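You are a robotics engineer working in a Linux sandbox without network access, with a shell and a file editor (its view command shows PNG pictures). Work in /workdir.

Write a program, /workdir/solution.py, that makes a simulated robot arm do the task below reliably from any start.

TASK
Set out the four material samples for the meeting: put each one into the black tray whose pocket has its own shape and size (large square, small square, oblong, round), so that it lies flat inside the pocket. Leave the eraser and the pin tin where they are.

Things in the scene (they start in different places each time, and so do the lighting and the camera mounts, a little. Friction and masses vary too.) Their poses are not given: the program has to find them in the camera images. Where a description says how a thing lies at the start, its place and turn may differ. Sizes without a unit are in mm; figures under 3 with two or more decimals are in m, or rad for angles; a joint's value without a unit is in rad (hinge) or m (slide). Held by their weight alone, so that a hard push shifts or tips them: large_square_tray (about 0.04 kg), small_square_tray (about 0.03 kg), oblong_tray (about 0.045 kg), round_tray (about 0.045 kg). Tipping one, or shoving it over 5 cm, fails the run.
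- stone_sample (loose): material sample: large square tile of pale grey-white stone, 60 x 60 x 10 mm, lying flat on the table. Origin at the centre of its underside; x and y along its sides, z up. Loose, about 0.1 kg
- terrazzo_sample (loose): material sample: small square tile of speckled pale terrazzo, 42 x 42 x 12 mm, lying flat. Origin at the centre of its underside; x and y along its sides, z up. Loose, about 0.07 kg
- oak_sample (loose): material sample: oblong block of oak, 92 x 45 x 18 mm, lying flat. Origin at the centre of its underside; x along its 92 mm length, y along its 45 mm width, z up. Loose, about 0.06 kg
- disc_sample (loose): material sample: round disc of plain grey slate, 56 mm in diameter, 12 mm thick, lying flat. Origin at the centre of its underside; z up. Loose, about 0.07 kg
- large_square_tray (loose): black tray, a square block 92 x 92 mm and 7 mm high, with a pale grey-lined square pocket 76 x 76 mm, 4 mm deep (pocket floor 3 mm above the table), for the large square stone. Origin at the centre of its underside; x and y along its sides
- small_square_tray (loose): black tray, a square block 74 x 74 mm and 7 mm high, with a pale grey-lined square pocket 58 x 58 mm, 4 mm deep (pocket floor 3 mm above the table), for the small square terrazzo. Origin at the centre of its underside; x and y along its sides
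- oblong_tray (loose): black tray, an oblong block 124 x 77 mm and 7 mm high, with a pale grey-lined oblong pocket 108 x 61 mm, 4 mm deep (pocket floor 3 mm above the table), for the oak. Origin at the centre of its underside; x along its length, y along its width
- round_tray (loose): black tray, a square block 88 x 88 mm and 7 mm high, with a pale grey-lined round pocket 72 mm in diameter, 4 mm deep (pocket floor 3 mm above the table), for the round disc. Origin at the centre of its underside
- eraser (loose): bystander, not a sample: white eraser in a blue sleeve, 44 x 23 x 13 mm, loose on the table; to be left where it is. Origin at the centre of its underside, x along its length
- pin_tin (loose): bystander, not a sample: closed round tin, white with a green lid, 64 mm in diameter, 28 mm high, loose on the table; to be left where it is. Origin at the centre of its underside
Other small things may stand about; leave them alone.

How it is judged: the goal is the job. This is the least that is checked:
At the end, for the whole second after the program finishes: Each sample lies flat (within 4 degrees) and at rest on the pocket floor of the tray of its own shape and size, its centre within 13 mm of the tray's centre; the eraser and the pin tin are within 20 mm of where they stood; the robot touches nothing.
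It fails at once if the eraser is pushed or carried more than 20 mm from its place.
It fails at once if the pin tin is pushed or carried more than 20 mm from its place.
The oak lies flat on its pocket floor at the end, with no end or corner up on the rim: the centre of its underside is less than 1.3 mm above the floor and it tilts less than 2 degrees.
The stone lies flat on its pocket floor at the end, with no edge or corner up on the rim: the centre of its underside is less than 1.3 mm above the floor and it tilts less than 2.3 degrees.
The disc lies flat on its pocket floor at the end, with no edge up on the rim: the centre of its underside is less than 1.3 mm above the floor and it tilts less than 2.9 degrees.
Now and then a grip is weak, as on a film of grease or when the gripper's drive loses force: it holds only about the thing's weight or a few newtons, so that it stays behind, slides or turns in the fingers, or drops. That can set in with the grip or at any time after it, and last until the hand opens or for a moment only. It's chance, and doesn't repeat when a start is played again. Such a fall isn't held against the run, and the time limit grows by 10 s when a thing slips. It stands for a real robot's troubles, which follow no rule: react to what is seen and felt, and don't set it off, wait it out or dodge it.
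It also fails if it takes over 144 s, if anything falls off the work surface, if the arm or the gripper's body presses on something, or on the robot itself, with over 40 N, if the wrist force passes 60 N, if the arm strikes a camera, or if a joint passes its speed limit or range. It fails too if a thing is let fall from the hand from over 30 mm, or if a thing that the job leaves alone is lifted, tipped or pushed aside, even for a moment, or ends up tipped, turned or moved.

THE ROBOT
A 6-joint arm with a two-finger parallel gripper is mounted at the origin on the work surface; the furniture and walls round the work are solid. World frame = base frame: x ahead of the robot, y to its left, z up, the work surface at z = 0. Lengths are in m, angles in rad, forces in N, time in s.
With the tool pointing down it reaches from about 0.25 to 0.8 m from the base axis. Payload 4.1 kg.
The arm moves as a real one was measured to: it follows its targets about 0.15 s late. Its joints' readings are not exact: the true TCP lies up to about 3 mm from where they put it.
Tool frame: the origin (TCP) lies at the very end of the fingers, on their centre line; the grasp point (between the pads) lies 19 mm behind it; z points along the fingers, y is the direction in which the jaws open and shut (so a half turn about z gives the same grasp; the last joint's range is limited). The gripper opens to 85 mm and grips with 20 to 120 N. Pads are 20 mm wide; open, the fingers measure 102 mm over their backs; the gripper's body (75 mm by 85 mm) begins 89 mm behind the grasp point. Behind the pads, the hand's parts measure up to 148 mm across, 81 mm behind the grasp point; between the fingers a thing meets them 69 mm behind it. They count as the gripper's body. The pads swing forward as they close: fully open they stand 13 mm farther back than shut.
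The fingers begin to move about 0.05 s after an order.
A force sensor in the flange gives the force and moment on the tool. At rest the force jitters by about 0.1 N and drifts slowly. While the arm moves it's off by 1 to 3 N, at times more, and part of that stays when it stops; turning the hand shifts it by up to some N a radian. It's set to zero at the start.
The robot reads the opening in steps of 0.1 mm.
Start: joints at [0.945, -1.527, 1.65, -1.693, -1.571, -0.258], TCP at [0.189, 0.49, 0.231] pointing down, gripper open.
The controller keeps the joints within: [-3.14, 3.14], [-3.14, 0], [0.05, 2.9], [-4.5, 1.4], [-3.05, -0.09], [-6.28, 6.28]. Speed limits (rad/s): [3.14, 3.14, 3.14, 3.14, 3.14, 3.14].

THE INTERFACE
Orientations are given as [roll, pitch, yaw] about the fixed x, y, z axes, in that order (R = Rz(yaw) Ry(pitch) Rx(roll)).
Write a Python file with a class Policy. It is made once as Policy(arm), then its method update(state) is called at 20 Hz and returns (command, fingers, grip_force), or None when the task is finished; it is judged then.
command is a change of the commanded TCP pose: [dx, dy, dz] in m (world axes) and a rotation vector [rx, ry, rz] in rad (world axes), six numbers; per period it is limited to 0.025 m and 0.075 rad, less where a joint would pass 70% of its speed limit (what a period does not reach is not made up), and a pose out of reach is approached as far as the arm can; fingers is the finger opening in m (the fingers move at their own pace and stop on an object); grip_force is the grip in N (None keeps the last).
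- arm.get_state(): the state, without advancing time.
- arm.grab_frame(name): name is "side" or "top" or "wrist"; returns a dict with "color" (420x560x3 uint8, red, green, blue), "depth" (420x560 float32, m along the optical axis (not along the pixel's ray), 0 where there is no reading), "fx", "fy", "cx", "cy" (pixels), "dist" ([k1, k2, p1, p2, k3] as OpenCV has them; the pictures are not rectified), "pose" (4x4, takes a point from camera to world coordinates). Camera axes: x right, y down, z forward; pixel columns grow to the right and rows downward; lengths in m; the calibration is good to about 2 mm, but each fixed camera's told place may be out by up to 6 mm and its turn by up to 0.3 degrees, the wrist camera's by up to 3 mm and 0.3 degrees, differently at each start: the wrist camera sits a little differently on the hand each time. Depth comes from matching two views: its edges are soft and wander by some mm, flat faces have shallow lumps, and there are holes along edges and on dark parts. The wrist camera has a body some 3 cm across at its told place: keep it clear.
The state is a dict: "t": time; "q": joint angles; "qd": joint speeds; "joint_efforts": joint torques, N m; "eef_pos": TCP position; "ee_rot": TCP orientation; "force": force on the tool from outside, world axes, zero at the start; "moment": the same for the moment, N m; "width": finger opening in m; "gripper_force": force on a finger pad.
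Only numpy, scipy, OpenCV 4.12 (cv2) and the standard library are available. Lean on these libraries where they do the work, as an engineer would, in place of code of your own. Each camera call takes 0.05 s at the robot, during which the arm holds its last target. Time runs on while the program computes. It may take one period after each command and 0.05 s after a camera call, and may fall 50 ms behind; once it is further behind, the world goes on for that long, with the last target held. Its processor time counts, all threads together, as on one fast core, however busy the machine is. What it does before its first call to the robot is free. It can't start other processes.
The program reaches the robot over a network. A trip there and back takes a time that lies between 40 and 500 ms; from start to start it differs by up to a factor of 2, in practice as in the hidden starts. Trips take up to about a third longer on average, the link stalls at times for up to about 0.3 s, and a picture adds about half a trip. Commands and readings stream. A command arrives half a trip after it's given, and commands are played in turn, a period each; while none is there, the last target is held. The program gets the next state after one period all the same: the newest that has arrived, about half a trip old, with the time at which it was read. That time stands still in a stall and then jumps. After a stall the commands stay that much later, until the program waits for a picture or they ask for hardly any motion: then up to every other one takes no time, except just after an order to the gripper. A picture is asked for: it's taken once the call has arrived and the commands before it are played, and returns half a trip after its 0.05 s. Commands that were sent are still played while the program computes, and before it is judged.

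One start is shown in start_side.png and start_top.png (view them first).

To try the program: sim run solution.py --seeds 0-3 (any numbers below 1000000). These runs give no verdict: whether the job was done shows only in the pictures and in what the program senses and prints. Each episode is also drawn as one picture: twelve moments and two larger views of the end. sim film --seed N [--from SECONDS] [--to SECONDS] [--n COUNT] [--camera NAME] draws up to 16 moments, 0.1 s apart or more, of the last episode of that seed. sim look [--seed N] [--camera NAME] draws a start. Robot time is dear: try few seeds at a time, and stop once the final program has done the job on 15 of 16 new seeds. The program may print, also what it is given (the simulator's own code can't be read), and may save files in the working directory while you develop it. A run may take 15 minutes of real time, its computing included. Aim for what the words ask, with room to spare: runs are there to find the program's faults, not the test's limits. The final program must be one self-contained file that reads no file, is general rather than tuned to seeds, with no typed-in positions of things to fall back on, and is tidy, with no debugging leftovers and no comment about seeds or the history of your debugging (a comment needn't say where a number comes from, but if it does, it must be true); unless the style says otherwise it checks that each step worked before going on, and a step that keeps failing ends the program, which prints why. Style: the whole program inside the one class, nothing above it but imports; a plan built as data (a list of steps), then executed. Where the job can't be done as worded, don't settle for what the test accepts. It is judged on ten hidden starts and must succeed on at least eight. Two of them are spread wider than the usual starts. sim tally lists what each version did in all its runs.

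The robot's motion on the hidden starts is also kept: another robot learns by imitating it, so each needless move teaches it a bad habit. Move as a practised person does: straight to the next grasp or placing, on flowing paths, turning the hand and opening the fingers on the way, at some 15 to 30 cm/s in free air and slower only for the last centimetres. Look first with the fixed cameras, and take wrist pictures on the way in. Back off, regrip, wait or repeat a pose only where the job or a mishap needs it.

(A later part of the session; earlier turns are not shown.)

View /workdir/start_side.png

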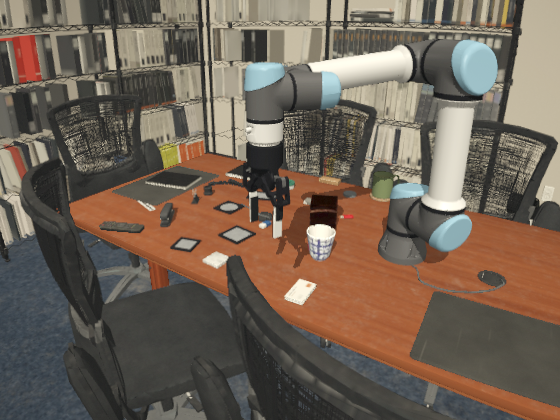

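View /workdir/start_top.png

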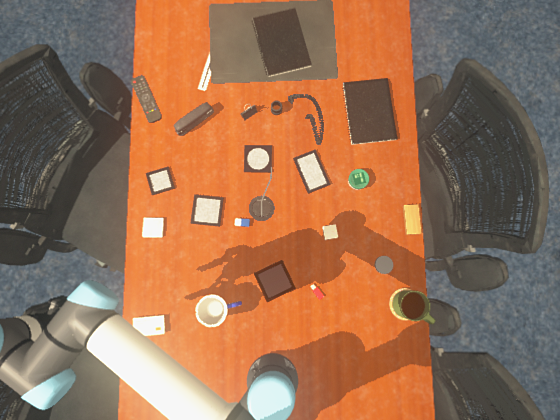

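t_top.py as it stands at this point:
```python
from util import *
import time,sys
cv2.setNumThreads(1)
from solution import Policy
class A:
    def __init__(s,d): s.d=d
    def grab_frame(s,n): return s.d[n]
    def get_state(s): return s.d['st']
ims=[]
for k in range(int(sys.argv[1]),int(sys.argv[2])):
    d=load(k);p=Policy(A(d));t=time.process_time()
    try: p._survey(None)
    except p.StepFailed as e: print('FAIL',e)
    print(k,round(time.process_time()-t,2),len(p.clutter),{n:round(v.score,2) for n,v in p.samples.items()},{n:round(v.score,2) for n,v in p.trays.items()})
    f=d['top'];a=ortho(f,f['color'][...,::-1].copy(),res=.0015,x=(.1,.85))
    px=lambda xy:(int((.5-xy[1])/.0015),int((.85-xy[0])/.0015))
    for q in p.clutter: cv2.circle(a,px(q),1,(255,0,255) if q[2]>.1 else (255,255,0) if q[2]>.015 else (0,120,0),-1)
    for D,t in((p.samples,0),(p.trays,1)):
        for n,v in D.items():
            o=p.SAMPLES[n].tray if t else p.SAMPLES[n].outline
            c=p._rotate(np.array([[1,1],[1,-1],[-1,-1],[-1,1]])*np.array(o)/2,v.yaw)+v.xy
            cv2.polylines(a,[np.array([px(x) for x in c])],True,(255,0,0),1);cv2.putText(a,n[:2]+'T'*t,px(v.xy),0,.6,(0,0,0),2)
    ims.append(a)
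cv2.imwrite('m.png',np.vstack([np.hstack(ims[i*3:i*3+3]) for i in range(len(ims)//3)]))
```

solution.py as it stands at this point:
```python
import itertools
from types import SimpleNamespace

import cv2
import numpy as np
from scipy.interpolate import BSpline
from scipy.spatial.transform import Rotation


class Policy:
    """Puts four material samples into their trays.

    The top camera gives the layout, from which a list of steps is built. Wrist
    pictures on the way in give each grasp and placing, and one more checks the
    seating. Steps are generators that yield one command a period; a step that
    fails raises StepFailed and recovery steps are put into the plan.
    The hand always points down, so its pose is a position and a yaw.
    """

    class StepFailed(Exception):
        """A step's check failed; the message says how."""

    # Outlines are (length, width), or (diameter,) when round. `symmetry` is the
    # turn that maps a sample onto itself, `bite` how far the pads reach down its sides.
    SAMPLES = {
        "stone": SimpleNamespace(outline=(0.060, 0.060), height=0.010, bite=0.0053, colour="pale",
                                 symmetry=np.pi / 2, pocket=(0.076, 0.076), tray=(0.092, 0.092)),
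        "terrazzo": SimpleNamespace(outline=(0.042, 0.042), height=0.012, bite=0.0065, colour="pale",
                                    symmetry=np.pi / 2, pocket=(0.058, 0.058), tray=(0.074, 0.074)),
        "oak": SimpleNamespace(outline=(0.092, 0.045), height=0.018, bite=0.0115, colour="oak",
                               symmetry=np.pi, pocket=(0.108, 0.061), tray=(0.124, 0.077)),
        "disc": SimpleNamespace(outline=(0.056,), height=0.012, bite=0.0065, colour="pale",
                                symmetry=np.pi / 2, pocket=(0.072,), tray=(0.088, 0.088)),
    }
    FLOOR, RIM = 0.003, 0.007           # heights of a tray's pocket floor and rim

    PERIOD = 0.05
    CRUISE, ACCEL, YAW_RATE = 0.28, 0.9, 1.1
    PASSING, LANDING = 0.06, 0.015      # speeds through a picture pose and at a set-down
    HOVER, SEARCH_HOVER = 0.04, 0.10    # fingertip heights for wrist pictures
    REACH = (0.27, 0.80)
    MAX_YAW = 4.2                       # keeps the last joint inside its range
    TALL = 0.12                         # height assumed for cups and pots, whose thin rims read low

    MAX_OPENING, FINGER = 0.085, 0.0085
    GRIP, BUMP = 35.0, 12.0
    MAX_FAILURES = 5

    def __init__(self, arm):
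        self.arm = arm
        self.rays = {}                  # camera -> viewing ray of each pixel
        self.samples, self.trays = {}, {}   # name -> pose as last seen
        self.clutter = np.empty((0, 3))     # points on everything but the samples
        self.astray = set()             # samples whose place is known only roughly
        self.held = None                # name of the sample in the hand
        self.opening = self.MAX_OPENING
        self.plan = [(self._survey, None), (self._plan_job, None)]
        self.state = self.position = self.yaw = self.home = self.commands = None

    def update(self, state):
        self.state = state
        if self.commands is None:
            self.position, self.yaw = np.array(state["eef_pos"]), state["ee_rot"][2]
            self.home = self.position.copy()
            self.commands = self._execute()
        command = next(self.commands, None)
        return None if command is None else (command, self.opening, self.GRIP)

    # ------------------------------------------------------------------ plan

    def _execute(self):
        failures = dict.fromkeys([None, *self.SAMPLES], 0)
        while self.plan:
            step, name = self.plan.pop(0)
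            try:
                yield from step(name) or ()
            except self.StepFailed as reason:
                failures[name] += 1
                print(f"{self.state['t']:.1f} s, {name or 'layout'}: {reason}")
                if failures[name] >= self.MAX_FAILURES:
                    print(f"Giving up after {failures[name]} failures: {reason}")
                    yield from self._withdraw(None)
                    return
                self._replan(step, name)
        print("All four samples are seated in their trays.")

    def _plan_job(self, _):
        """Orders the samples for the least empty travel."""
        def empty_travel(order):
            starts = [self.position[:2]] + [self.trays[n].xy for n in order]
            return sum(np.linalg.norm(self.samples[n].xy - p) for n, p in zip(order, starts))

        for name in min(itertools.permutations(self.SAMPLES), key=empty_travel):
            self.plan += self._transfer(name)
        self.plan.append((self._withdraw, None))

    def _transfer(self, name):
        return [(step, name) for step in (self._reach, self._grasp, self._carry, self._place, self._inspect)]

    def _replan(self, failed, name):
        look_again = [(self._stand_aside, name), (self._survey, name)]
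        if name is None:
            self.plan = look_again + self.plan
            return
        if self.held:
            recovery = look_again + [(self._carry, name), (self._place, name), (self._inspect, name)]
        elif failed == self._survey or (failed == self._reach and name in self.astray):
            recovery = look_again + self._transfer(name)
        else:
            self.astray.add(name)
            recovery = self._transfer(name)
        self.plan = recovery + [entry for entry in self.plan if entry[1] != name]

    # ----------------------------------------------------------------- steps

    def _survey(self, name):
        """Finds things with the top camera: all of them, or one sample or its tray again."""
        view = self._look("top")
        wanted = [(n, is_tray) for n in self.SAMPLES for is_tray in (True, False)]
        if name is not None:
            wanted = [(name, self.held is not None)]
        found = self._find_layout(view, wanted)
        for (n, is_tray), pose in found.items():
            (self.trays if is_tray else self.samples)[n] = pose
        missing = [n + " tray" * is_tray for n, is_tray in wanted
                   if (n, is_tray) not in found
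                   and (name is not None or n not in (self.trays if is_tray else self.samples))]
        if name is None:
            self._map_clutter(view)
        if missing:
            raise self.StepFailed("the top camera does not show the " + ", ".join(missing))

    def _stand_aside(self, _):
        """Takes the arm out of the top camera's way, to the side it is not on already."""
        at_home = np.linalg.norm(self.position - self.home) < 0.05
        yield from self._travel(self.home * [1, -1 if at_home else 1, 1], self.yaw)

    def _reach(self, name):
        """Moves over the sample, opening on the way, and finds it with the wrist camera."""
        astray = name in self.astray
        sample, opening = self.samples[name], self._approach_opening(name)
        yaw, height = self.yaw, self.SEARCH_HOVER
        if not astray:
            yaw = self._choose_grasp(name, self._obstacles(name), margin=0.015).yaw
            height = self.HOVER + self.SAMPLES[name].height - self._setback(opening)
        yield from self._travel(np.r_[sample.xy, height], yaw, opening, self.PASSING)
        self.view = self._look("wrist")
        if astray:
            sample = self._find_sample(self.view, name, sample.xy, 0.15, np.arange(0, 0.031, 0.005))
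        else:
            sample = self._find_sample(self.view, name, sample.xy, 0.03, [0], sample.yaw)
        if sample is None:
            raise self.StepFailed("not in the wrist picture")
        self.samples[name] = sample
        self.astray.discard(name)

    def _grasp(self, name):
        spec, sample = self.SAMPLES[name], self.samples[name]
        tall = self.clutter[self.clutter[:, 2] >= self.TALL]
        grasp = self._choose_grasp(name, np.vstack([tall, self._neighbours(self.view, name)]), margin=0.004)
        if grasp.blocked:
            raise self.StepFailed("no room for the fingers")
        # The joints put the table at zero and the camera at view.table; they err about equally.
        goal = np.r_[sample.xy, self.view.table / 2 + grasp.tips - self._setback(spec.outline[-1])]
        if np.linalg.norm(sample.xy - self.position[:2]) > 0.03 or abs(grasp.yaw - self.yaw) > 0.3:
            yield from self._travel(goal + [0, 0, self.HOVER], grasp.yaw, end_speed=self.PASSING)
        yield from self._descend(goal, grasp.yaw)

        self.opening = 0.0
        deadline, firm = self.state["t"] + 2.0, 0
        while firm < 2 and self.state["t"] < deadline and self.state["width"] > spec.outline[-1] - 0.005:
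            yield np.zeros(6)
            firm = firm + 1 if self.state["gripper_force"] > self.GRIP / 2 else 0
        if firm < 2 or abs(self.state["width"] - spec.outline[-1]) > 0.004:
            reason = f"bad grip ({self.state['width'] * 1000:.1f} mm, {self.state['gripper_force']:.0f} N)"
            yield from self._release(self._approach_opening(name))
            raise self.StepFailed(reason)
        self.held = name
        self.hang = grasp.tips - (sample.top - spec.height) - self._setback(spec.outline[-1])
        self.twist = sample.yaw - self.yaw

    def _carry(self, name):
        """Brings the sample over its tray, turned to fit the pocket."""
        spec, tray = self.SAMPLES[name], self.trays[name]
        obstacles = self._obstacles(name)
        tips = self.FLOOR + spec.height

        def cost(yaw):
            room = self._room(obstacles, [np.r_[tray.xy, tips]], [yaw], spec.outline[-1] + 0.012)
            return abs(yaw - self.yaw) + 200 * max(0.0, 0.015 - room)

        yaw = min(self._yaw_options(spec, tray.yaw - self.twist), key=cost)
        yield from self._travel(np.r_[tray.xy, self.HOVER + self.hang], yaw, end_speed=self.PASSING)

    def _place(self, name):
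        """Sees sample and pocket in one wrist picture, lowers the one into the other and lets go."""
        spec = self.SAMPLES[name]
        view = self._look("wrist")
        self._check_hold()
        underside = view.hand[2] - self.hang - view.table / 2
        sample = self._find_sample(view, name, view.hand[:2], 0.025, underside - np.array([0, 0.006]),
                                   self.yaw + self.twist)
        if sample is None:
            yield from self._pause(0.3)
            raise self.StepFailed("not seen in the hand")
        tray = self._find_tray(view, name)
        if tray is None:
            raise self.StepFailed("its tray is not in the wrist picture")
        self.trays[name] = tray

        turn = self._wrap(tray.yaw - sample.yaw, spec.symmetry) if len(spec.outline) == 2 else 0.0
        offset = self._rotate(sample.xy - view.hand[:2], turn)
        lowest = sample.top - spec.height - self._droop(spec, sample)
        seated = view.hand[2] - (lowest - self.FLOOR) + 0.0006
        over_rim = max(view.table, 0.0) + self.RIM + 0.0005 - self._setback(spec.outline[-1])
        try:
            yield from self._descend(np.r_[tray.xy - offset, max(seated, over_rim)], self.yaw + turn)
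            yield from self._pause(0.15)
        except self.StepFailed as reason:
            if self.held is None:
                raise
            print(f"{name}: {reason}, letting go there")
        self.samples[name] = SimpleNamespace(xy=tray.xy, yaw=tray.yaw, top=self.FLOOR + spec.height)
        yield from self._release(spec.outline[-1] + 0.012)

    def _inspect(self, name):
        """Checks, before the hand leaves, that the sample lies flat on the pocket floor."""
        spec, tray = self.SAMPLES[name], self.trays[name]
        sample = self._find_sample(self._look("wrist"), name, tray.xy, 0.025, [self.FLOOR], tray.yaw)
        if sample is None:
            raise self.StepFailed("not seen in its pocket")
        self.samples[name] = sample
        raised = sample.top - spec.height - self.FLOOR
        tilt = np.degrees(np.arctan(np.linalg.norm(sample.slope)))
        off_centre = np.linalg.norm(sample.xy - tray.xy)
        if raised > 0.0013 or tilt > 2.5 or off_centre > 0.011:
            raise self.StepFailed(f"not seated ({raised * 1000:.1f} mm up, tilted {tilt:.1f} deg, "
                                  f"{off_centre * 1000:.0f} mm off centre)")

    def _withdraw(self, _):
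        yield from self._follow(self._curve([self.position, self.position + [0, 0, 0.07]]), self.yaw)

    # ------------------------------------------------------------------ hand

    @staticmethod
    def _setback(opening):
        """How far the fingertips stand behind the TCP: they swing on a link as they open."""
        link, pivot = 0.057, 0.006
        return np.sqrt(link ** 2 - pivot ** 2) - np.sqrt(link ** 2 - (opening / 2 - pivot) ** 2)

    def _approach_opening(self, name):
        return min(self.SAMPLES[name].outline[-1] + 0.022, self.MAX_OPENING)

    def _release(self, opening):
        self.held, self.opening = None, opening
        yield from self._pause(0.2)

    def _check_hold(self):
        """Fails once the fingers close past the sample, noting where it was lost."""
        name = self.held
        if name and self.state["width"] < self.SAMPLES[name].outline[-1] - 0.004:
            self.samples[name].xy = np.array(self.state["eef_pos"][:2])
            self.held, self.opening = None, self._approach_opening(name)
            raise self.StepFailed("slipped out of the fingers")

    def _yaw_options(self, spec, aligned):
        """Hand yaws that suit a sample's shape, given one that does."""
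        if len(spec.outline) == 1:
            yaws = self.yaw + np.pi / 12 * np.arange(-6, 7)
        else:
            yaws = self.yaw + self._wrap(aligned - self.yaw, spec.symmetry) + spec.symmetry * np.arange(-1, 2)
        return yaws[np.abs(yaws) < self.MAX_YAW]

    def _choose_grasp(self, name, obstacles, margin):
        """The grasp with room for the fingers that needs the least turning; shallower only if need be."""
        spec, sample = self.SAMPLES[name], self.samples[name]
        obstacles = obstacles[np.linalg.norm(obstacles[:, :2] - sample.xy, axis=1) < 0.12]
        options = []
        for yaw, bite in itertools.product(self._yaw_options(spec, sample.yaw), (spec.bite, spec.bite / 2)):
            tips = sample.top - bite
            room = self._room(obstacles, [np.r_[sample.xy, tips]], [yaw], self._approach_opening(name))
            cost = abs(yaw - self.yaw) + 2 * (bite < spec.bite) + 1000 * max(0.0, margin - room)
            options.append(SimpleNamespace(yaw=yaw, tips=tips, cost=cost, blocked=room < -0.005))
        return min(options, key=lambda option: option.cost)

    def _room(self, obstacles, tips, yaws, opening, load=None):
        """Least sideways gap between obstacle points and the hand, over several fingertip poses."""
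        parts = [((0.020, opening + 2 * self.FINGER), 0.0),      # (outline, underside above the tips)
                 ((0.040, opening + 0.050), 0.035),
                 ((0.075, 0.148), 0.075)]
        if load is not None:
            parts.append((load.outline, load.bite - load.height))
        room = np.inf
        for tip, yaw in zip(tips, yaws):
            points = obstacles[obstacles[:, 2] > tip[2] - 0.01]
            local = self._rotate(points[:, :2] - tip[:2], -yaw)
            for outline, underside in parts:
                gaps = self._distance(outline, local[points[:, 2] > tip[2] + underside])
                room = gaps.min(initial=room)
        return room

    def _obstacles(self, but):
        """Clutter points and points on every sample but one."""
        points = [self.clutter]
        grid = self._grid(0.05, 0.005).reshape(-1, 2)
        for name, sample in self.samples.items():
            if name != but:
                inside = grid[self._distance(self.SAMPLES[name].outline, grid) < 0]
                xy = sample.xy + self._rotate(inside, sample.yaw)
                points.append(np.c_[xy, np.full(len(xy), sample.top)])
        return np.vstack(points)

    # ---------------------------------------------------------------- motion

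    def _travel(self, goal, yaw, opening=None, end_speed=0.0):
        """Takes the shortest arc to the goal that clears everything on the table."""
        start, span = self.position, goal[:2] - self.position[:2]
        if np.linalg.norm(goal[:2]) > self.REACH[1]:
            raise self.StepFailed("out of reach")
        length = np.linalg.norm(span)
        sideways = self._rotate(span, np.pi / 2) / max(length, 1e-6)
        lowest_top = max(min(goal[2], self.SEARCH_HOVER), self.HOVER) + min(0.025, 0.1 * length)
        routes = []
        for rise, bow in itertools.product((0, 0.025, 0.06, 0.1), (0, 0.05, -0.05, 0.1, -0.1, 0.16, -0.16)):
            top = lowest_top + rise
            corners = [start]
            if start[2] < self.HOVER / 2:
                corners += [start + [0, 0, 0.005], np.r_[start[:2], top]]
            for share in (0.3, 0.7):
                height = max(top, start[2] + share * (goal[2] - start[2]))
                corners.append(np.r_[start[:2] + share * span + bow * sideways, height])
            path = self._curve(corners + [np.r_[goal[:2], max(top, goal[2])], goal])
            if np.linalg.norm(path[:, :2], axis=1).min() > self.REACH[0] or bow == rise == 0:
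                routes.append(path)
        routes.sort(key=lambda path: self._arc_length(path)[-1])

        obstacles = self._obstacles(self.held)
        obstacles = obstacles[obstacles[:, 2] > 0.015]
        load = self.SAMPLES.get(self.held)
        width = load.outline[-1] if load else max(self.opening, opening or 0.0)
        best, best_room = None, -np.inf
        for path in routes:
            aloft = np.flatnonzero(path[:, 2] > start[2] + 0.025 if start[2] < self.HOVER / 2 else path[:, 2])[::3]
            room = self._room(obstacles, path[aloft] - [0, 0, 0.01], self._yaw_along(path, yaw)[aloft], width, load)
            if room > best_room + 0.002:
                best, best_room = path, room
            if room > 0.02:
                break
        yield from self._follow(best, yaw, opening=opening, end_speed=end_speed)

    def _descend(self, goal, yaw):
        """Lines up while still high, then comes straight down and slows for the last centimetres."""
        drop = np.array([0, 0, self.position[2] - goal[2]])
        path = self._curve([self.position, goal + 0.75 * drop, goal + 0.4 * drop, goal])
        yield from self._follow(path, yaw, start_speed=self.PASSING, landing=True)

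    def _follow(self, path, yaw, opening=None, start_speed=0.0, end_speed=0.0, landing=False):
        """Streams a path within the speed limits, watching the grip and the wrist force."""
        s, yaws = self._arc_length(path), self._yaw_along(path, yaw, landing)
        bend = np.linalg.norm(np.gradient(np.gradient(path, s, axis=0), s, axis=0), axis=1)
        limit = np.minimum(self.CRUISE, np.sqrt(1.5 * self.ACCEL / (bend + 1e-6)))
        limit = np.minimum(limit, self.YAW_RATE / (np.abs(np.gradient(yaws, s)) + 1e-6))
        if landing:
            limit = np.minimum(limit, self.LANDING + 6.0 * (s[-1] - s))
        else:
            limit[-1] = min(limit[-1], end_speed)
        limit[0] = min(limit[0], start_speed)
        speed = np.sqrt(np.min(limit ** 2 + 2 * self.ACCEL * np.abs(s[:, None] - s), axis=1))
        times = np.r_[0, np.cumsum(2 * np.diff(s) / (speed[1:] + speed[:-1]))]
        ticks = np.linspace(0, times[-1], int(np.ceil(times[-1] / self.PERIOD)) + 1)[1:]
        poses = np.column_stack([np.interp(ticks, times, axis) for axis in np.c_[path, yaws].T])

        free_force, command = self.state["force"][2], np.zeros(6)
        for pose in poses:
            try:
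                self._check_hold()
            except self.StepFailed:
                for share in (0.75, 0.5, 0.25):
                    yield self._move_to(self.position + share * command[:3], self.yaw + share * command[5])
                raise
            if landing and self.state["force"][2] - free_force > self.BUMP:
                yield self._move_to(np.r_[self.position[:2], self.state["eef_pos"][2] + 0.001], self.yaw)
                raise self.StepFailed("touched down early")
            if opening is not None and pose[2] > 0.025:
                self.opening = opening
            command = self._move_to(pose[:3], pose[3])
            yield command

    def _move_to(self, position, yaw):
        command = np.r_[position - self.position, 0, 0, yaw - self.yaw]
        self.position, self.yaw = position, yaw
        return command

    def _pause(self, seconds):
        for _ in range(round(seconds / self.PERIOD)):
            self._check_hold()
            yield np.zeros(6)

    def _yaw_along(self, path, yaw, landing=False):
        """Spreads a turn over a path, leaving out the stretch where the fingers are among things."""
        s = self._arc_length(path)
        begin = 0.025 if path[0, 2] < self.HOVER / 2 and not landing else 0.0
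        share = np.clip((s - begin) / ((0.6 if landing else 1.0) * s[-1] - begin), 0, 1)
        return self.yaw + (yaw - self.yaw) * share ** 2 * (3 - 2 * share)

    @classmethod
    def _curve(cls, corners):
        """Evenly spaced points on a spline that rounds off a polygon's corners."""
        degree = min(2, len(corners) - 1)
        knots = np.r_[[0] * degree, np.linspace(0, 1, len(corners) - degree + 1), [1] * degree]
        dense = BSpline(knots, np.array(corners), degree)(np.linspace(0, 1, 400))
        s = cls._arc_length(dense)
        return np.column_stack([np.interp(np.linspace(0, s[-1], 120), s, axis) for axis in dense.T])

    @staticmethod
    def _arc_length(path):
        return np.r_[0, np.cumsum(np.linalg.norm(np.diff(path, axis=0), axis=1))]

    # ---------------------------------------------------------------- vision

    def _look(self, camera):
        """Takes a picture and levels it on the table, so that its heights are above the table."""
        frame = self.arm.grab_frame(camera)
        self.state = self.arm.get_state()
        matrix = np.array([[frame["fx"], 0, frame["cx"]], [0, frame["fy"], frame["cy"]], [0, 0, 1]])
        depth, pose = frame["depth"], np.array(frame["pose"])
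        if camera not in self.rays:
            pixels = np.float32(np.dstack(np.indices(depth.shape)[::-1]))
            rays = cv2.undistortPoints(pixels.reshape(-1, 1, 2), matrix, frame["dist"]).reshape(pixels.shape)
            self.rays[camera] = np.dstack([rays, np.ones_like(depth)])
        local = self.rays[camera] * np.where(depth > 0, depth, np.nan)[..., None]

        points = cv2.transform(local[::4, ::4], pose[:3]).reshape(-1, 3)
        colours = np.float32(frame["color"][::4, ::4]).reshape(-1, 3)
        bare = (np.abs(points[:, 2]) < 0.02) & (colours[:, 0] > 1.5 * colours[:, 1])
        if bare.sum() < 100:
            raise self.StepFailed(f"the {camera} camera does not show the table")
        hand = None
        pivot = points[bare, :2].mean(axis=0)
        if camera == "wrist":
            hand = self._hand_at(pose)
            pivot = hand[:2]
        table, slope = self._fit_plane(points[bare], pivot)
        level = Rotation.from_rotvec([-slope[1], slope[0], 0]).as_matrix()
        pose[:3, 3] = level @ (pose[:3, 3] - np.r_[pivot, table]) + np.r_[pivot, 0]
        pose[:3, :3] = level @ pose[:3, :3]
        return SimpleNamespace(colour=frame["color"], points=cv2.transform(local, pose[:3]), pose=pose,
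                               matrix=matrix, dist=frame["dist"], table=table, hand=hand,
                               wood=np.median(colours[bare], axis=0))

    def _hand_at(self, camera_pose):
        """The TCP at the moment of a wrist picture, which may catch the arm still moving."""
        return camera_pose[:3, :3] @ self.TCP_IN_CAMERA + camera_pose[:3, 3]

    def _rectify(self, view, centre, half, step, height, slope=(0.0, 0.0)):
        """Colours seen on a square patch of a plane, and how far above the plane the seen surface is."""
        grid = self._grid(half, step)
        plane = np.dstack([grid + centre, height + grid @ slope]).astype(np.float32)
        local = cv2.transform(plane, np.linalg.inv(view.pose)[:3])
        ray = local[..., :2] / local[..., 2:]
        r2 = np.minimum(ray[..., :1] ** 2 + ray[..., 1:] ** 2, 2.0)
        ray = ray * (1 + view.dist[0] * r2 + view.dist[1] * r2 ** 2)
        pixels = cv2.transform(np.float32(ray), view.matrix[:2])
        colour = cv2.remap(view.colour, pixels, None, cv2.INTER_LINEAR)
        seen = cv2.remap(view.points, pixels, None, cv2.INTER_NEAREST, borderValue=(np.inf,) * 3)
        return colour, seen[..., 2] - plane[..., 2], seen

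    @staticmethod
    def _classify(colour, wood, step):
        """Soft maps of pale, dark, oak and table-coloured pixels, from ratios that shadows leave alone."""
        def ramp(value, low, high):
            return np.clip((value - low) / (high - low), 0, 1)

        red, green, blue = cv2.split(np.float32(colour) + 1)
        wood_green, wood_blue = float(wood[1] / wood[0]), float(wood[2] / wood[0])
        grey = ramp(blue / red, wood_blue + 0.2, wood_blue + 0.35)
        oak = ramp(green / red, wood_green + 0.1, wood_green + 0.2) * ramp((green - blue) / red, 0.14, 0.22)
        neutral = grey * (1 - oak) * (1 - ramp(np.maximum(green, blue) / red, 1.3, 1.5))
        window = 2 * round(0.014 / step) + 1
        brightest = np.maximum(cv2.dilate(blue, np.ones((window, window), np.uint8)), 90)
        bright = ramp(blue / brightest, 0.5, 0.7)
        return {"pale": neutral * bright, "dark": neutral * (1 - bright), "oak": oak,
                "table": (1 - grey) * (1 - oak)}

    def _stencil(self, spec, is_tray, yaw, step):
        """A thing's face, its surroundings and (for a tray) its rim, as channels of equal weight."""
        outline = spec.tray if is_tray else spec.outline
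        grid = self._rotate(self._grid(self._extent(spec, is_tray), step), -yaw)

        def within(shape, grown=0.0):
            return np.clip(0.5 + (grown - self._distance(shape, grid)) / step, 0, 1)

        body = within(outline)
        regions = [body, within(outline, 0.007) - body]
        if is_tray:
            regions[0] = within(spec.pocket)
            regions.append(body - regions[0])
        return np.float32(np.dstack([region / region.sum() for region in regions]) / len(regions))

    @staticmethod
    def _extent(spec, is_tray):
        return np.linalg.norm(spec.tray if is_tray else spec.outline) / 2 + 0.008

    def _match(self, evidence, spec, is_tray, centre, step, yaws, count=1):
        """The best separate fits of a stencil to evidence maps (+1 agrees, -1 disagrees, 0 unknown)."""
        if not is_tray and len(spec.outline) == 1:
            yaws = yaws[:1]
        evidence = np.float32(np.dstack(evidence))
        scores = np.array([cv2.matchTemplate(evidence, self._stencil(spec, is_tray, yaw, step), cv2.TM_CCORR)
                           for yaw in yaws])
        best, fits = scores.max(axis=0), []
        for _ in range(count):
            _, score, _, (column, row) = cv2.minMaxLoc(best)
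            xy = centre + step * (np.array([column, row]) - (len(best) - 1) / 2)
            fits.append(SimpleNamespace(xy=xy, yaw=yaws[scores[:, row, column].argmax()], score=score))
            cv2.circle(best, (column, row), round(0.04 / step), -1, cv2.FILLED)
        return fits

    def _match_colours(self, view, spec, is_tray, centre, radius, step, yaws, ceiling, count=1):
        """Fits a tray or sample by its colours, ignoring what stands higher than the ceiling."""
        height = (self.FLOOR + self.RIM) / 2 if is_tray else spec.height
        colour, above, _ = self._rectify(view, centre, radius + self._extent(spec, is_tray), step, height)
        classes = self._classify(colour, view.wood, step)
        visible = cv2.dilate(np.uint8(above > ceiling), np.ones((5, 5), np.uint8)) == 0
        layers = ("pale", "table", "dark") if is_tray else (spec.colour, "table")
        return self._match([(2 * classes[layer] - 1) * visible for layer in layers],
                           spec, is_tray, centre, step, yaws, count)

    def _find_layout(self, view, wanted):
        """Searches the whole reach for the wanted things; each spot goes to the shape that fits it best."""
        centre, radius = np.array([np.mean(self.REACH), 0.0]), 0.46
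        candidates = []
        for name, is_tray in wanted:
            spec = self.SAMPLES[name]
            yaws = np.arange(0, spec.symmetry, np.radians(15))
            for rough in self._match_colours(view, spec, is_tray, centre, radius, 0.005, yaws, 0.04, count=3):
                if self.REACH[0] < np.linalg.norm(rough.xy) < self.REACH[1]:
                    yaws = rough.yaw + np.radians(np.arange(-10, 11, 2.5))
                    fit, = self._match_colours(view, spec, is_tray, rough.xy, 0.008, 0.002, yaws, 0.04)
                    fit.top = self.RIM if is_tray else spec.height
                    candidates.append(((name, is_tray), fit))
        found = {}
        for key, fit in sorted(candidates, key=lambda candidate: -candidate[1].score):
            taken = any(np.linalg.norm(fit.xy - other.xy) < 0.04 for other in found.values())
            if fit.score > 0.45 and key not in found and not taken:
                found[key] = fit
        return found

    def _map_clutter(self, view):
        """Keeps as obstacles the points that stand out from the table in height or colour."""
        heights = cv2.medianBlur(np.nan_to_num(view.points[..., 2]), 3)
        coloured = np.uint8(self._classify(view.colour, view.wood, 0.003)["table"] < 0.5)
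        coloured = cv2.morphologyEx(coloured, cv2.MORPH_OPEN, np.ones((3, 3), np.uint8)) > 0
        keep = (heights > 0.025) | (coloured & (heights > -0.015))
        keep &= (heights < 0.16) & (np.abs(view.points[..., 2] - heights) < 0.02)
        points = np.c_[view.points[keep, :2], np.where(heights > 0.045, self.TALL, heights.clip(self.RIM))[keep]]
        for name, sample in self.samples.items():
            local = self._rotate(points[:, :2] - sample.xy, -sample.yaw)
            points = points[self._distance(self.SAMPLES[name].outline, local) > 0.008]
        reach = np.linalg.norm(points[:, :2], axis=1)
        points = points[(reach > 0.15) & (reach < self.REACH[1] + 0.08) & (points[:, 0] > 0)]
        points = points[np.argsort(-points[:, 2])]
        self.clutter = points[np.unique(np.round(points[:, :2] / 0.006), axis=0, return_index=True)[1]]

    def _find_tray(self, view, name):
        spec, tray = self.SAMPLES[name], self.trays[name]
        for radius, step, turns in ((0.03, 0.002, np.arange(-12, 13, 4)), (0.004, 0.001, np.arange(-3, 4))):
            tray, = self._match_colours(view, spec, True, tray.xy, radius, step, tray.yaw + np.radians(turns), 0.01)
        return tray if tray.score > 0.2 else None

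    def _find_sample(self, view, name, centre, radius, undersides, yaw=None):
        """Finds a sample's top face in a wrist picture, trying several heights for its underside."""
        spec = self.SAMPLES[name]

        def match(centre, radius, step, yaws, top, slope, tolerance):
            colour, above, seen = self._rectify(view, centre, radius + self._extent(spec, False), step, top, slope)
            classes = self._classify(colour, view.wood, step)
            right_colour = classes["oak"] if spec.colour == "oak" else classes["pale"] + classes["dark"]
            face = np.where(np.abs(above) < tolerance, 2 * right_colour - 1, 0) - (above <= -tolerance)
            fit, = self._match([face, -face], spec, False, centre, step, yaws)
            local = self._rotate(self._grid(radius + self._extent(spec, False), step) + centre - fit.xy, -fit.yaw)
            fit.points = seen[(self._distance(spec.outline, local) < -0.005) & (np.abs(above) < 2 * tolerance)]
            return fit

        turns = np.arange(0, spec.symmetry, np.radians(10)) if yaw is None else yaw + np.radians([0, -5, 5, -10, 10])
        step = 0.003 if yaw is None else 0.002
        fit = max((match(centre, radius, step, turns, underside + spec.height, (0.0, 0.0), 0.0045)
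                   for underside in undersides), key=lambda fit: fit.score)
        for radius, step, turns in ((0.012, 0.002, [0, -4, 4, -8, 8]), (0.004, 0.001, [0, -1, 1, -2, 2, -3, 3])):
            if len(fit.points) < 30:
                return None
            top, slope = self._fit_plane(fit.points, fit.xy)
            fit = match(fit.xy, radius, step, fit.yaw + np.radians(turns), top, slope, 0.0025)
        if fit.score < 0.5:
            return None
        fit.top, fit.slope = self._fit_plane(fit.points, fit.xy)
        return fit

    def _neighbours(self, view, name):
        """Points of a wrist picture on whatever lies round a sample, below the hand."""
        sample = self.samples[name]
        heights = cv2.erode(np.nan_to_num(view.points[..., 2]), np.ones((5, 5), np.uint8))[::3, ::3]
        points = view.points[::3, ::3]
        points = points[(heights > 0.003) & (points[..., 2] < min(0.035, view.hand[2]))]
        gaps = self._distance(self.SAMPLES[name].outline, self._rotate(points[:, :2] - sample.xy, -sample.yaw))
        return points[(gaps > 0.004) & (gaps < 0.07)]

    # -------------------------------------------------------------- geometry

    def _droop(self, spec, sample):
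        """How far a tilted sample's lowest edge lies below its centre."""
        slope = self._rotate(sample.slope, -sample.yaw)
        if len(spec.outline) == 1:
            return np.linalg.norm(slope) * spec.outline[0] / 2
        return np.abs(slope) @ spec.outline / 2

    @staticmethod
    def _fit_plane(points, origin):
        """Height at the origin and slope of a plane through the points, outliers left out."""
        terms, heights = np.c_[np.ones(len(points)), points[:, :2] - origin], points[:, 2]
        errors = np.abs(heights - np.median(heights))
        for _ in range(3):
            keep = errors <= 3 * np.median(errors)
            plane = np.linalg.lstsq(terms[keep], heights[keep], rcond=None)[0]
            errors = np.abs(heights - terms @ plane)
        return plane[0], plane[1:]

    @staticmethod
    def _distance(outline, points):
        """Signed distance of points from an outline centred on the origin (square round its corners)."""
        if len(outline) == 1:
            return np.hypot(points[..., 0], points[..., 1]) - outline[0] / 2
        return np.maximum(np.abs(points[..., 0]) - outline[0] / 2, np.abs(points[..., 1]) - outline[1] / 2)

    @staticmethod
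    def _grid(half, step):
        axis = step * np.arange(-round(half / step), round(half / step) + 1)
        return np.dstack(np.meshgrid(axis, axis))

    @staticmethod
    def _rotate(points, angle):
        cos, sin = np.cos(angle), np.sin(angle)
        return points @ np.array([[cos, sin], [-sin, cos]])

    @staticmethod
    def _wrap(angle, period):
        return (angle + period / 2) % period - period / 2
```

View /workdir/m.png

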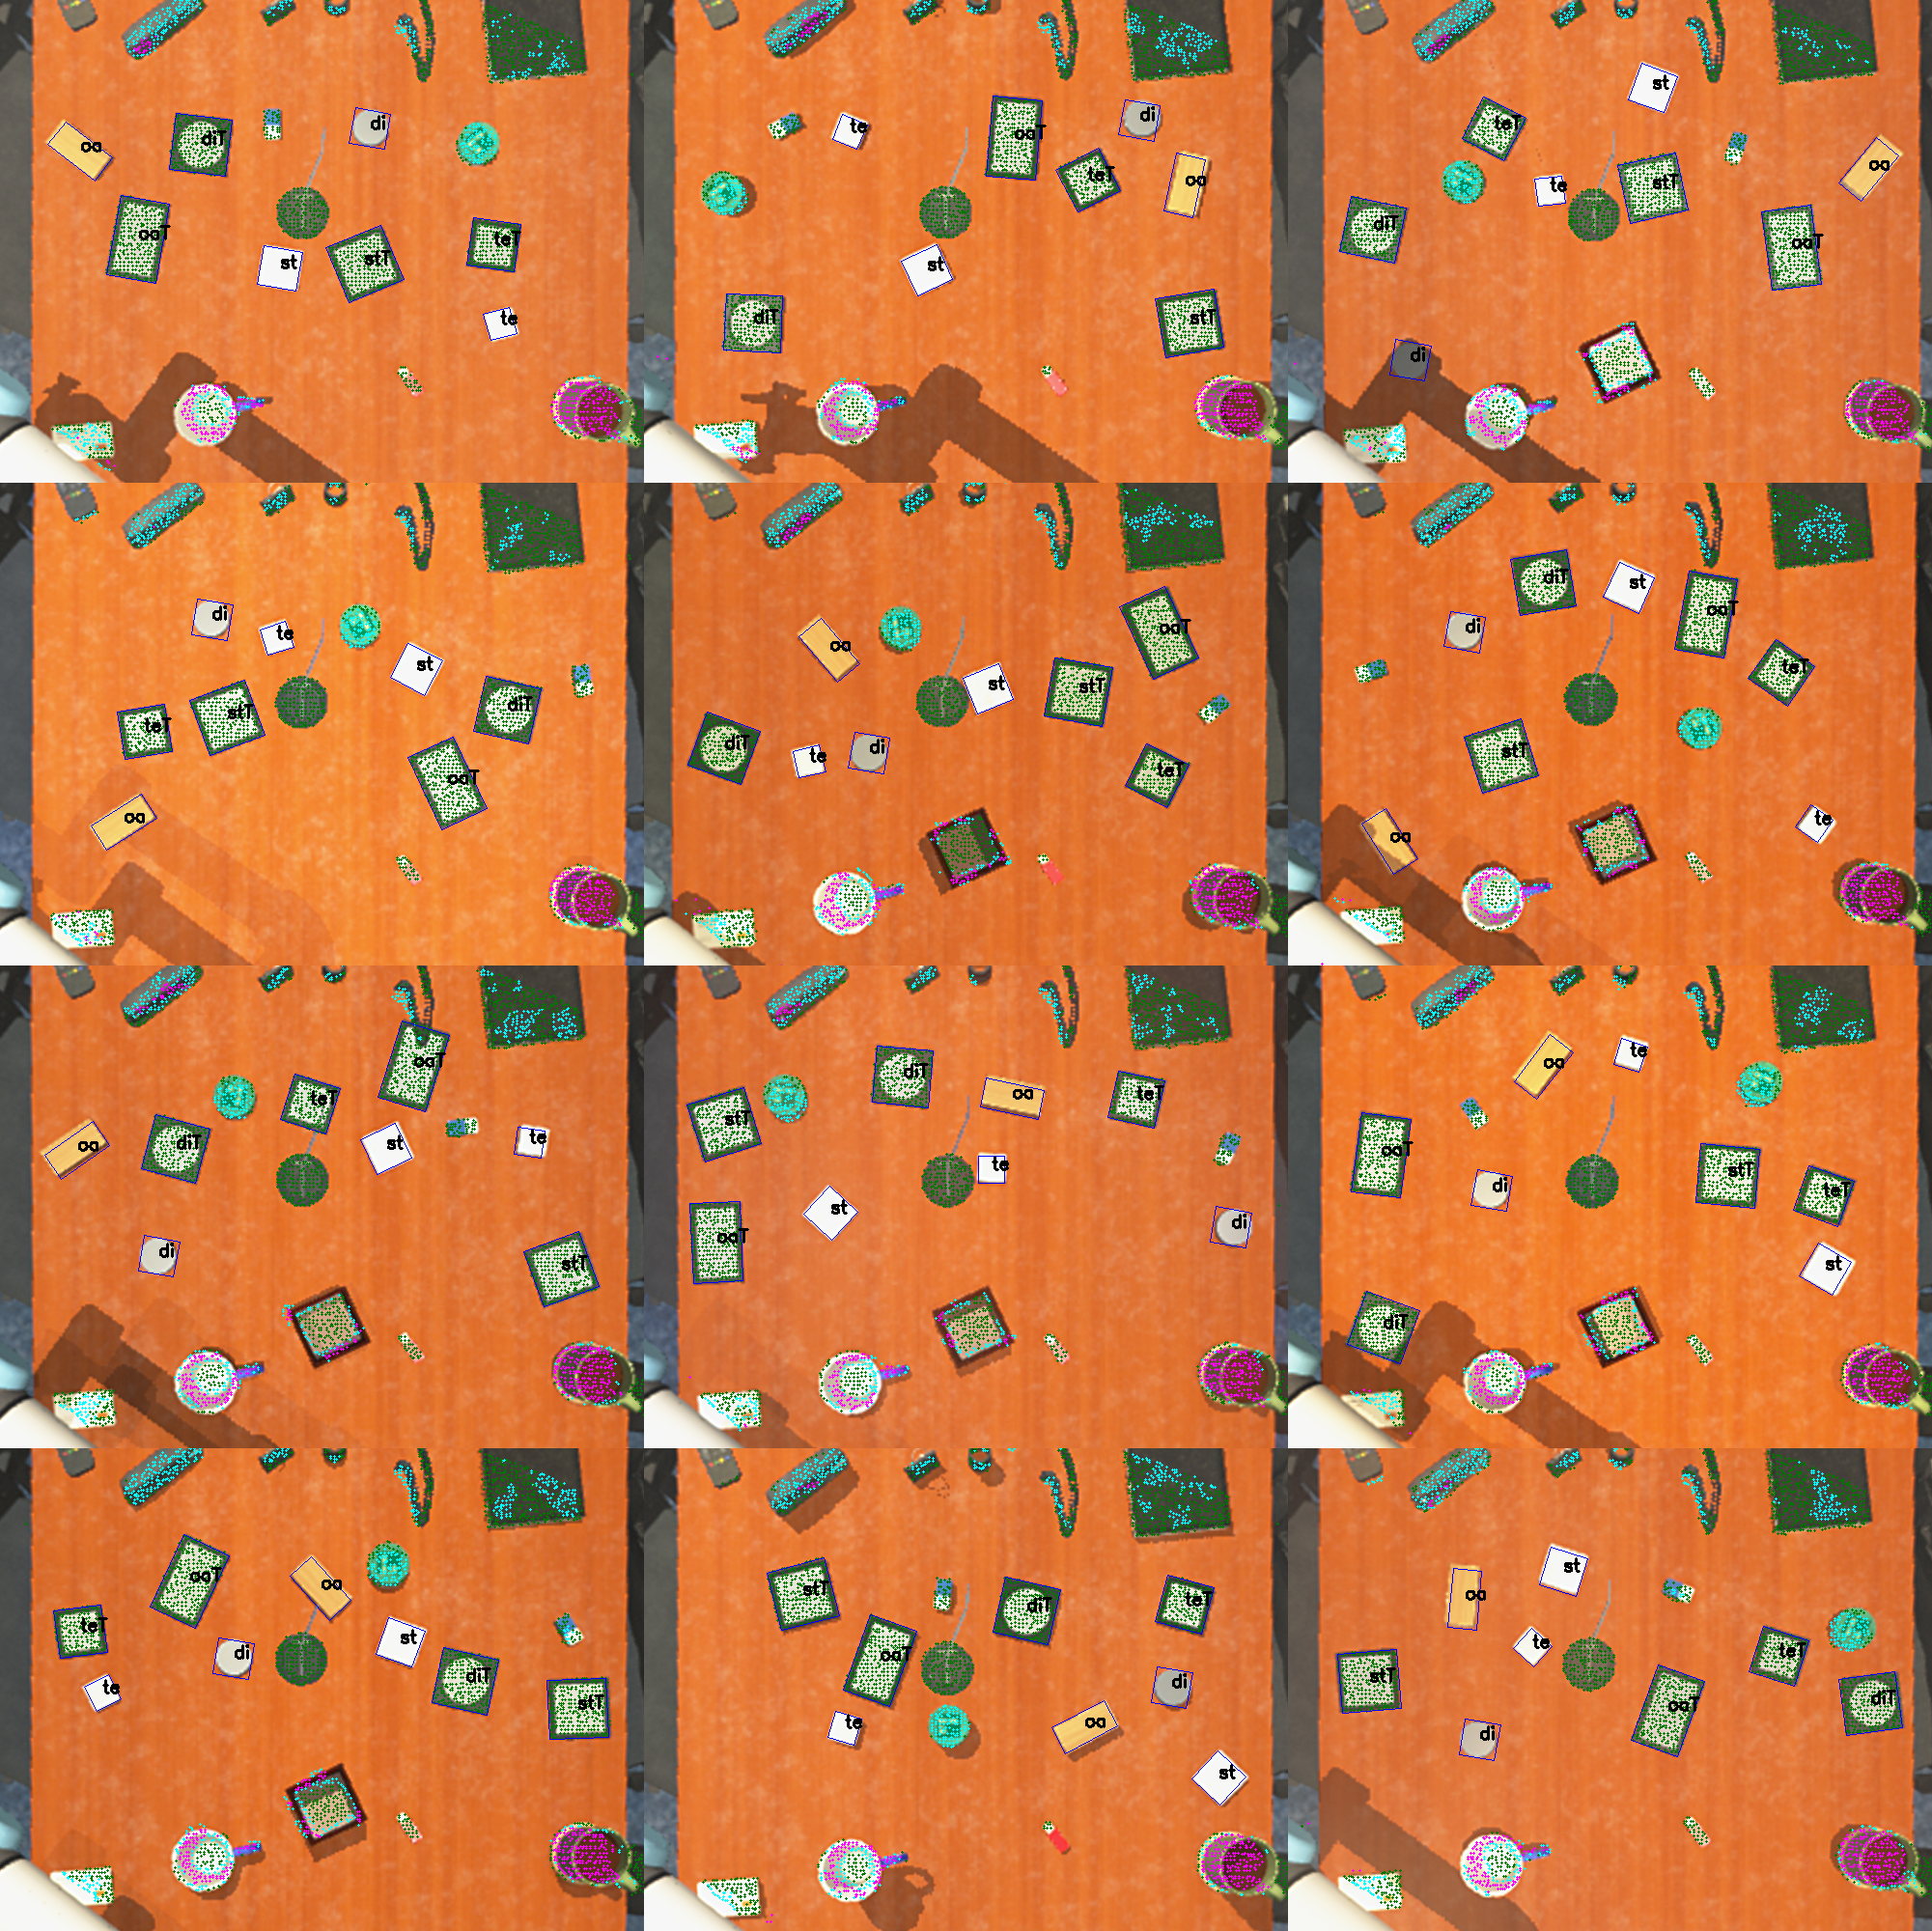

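```bash
cd /workdir; python3 - <<'E'
s=open('solution.py').read()
s=s.replace('''    MAX_FAILURES = 5
''','''    TCP_IN_CAMERA = (-0.0157, 0.0257, 0.2013)   # from the wrist camera's told mount
    MAX_FAILURES = 5
''')
s=s.replace('''        hand = None
        pivot = points[bare, :2].mean(axis=0)
        if camera == "wrist":
            hand = self._hand_at(pose)
            pivot = hand[:2]
''','''        pivot, hand, hand_yaw = points[bare, :2].mean(axis=0), None, None
        if camera == "wrist":           # the picture may catch the arm still moving
            hand = pose[:3, :3] @ self.TCP_IN_CAMERA + pose[:3, 3]
            hand_yaw = self.yaw + self._wrap(np.arctan2(pose[0, 0], -pose[1, 0]) - self.yaw, 2 * np.pi)
            pivot = hand[:2]
''')
s=s.replace('table=table, hand=hand,','table=table, hand=hand, hand_yaw=hand_yaw,')
a=s.index('    def _hand_at');b=s.index('    def _rectify');s=s[:a]+s[b:]
s=s.replace('max(seated, over_rim)], self.yaw + turn)','max(seated, over_rim)], view.hand_yaw + turn)')
s=s.replace('''        points = np.c_[view.points[keep, :2], np.where(heights > 0.045, self.TALL, heights.clip(self.RIM))[keep]]
''','''        near_tall = cv2.dilate(np.uint8(keep & (heights > 0.045)), np.ones((13, 13), np.uint8)) > 0
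        heights = np.where(near_tall & (heights > 0.02), self.TALL, heights.clip(self.RIM))
        points = np.c_[view.points[keep, :2], heights[keep]]
''').replace("keep = (heights > 0.025) |","keep = (heights > 0.02) |")
s=s.replace("within(outline, 0.007) - body]","within(outline, 0.008) - within(outline, min(step, 0.002))]")
s=s.replace("/ 2 + 0.008\n","/ 2 + 0.01\n")
open('solution.py','w').write(s)
E
cat > devtail.py <<'E'

import time, pickle, os
_P=Policy
class Policy(_P):
    def __init__(s,arm):
        super().__init__(arm); s.log=[]; s.frames=[]; s.ev=[]; s.key=None
        g=arm.grab_frame
        class A:
            def grab_frame(_,n):
                f=g(n); s.frames.append((n,f,s.state['t']))
                if s.key is None: s.key=int(f['pose'][0,3]*1e6)
                return f
            def get_state(_): return arm.get_state()
        s.arm=A(); s.slow=[]
    def update(s,st):
        t=time.process_time(); r=super().update(st); t=time.process_time()-t
        if t>.05: s.slow.append(round(t,2))
        s.log.append((st,s.position.copy(),s.yaw,s.opening))
        if r is None:
            print('key',s.key,'cpu',s.slow,'drift',((st['eef_pos']-s.position)*1e3).round(1))
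            pickle.dump((s.log,s.frames),open('/workdir/exp/r_%d.pkl'%s.key,'wb'))
        return r
    def _find_sample(s,view,name,centre,*a):
        f=super()._find_sample(view,name,centre,*a)
        if f is None: print(' %.1f %s none'%(s.state['t'],name))
        else: print(' %.1f %s sc %.2f d %s under %.1f tilt %.1f table %.1f handz %.1f w %.1f'%(s.state['t'],name,f.score,((f.xy-centre)*1e3).round(1),(f.top-s.SAMPLES[name].height)*1e3,np.degrees(np.linalg.norm(f.slope)),view.table*1e3,view.hand[2]*1e3,s.state['width']*1e3), 'at',f.xy.round(2))
        return f
    def _find_tray(s,view,name):
        o=s.trays[name]; f=super()._find_tray(view,name)
        if f: print('     tray sc %.2f d %s dyaw %.1f'%(f.score,((f.xy-o.xy)*1e3).round(1),np.degrees(f.yaw-o.yaw)))
        return f
E
cat > dev.sh <<'E'
cat solution.py devtail.py > dev.py; sim run dev.py --seeds $1
E
OMP_NUM_THREADS=1 python3 t_top.py 0 12; sh dev.sh 0-1
```

```text
0 0.5 3487 {'disc': 0.97, 'oak': 0.95, 'stone': 0.91, 'terrazzo': 0.91} {'disc': 0.92, 'oak': 0.9, 'stone': 0.9, 'terrazzo': 0.88}
1 0.51 3471 {'oak': 0.98, 'disc': 0.96, 'stone': 0.91, 'terrazzo': 0.88} {'terrazzo': 0.9, 'oak': 0.9, 'stone': 0.89, 'disc': 0.84}
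2 0.49 3747 {'disc': 0.96, 'oak': 0.95, 'terrazzo': 0.92, 'stone': 0.92} {'oak': 0.91, 'terrazzo': 0.91, 'disc': 0.9, 'stone': 0.88}
3 0.48 3360 {'oak': 0.97, 'disc': 0.95, 'terrazzo': 0.93, 'stone': 0.92} {'disc': 0.89, 'terrazzo': 0.87, 'oak': 0.87, 'stone': 0.87}
4 0.5 3829 {'oak': 0.97, 'disc': 0.96, 'terrazzo': 0.9, 'stone': 0.82} {'stone': 0.9, 'terrazzo': 0.89, 'oak': 0.89, 'disc': 0.87}
5 0.49 3777 {'disc': 0.95, 'stone': 0.93, 'oak': 0.93, 'terrazzo': 0.9} {'oak': 0.91, 'stone': 0.9, 'disc': 0.89, 'terrazzo': 0.89}
6 0.49 3725 {'oak': 0.97, 'disc': 0.96, 'stone': 0.94, 'terrazzo': 0.89} {'stone': 0.91, 'terrazzo': 0.88, 'disc': 0.87, 'oak': 0.83}
7 0.49 3681 {'oak': 0.97, 'disc': 0.96, 'stone': 0.94, 'terrazzo': 0.93} {'stone': 0.92, 'terrazzo': 0.9, 'disc': 0.89, 'oak': 0.89}
8 0.49 3741 {'oak': 0.99, 'disc': 0.94, 'stone': 0.92, 'terrazzo': 0.88} {'terrazzo': 0.9, 'oak': 0.9, 'stone': 0.89, 'disc': 0.89}
9 0.49 3712 {'oak': 0.96, 'disc': 0.93, 'stone': 0.93, 'terrazzo': 0.87} {'terrazzo': 0.93, 'oak': 0.92, 'disc': 0.9, 'stone': 0.9}
10 0.49 3544 {'oak': 0.98, 'disc': 0.97, 'terrazzo': 0.91, 'stone': 0.89} {'oak': 0.92, 'terrazzo': 0.92, 'stone': 0.91, 'disc': 0.91}
11 0.49 3622 {'oak': 0.97, 'disc': 0.96, 'stone': 0.92, 'terrazzo': 0.92} {'terrazzo': 0.9, 'disc': 0.89, 'stone': 0.86, 'oak': 0.86}
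seed 0: ran (27.72 s, 0.82 s of it while the program computed)
  peaks (forces smoothed over 0.04 s; joint_speed as a share of its limit): {'wrist_N': 24.66, 'joint_speed': 0.48}
  printed:
     3.1 oak sc 0.94 d [-5.  1.] under -0.0 tilt 0.1 table 2.5 handz 66.5 w 66.9 at [0.61 0.37]
     6.3 oak sc 0.76 d [ 0. -2.] under 49.8 tilt 0.1 table 2.1 handz 55.7 w 42.3 at [0.49 0.29]
         tray sc 0.28 d [-6.  0.] dyaw -1.0
     7.7 oak sc 0.92 d [0. 1.] under 3.0 tilt 0.1 table 2.1 handz 9.6 w 57.0 at [0.47 0.29]
     9.4 stone sc 0.94 d [-4. -2.] under -0.1 tilt 0.1 table 1.8 handz 51.8 w 82.0 at [0.43 0.06]
     12.1 stone sc 0.80 d [ 1. -2.] under 47.9 tilt 0.2 table 1.8 handz 49.6 w 56.9 at [ 0.44 -0.06]
         tray sc 0.31 d [-4. -1.] dyaw 0.0
     13.4 stone sc 0.92 d [0. 1.] under 3.0 tilt 0.0 table 1.8 handz 5.5 w 72.0 at [ 0.44 -0.07]
     15.3 terrazzo sc 0.89 d [-3. -1.] under -0.1 tilt 0.5 table 1.8 handz 59.0 w 64.1 at [ 0.34 -0.28]
     17.8 terrazzo sc 0.69 d [ 0. -3.] under 47.8 tilt 0.3 table 2.0 handz 53.6 w 39.2 at [ 0.46 -0.27]
         tray sc 0.43 d [-5.  0.] dyaw 1.0
     19.1 terrazzo sc 0.84 d [0. 2.] under 3.0 tilt 0.1 table 2.0 handz 9.6 w 54.0 at [ 0.46 -0.26]
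     21.0 disc sc 0.92 d [-4.  1.] under -0.0 tilt 0.2 table 2.3 handz 55.9 w 77.9 at [ 0.65 -0.07]
     24.1 disc sc 0.79 d [ 0. -1.] under 51.8 tilt 0.1 table 2.3 handz 55.5 w 52.1 at [0.63 0.18]
         tray sc 0.36 d [-7.  0.] dyaw 2.0
     25.5 disc sc 0.90 d [0. 0.] under 2.9 tilt 0.1 table 2.3 handz 7.4 w 68.0 at [0.62 0.19]
    All four samples are seated in their trays.
    key 311164 cpu [0.5, 0.07, 0.09, 0.06, 0.09, 0.07, 0.06, 0.06] drift [  0.2   0.  -50.8]
seed 1: ran (29.58 s, 0.82 s of it while the program computed)
  peaks (forces smoothed over 0.04 s; joint_speed as a share of its limit): {'wrist_N': 19.43, 'joint_speed': 0.36}
  printed:
     2.8 terrazzo sc 0.92 d [ 3. -5.] under -0.1 tilt 0.2 table 1.0 handz 62.3 w 64.1 at [0.42 0.24]
     6.8 terrazzo sc 0.66 d [0. 0.] under 51.8 tilt 0.3 table 1.1 handz 56.8 w 39.2 at [ 0.4  -0.28]
         tray sc 0.42 d [ 3. -8.] dyaw 2.0
     8.1 terrazzo sc 0.80 d [-1.  1.] under 2.9 tilt 0.1 table 1.2 handz 8.7 w 54.0 at [ 0.4 -0.3]
     10.2 stone sc 0.95 d [ 3. -8.] under -0.1 tilt 0.2 table 1.2 handz 52.5 w 82.0 at [ 0.53 -0.04]
     12.7 stone sc 0.80 d [-1.  0.] under 48.6 tilt 0.1 table 1.2 handz 49.9 w 57.0 at [ 0.53 -0.16]
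         tray sc 0.33 d [ 3. -8.] dyaw 0.0
     13.9 stone sc 0.92 d [-1.  0.] under 3.0 tilt 0.0 table 1.3 handz 5.0 w 72.0 at [ 0.53 -0.18]
     16.2 disc sc 0.92 d [ 2. -6.] under -0.1 tilt 0.2 table 0.9 handz 55.4 w 77.9 at [0.43 0.14]
     19.1 disc sc 0.79 d [-1.  0.] under 51.8 tilt 0.3 table 1.2 handz 55.0 w 52.3 at [0.44 0.36]
         tray sc 0.41 d [ 2. -6.] dyaw 1.0
     20.4 disc sc 0.90 d [0. 0.] under 3.0 tilt 0.2 table 1.4 handz 7.0 w 68.0 at [0.44 0.37]
     22.1 oak sc 0.81 d [ 6. -5.] under -0.0 tilt 0.1 table 1.4 handz 64.5 w 66.9 at [0.6  0.21]
     26.1 oak sc 0.73 d [0. 0.] under 51.5 tilt 0.0 table 1.6 handz 57.4 w 42.4 at [ 0.62 -0.29]
         tray sc 0.43 d [ 4. -7.] dyaw -1.0
     27.4 oak sc 0.84 d [0. 2.] under 3.0 tilt 0.2 table 1.7 handz 9.5 w 57.0 at [ 0.62 -0.3 ]
    All four samples are seated in their trays.
    key 310940 cpu [0.54, 0.06, 0.07, 0.08, 0.05, 0.06, 0.1] drift [ -0.1   0.1 -48.5]
seed 0 drawn, picture: /workdir/pics/film_18_0.png
seed 1 drawn, picture: /workdir/pics/film_18_1.png
2 run
```

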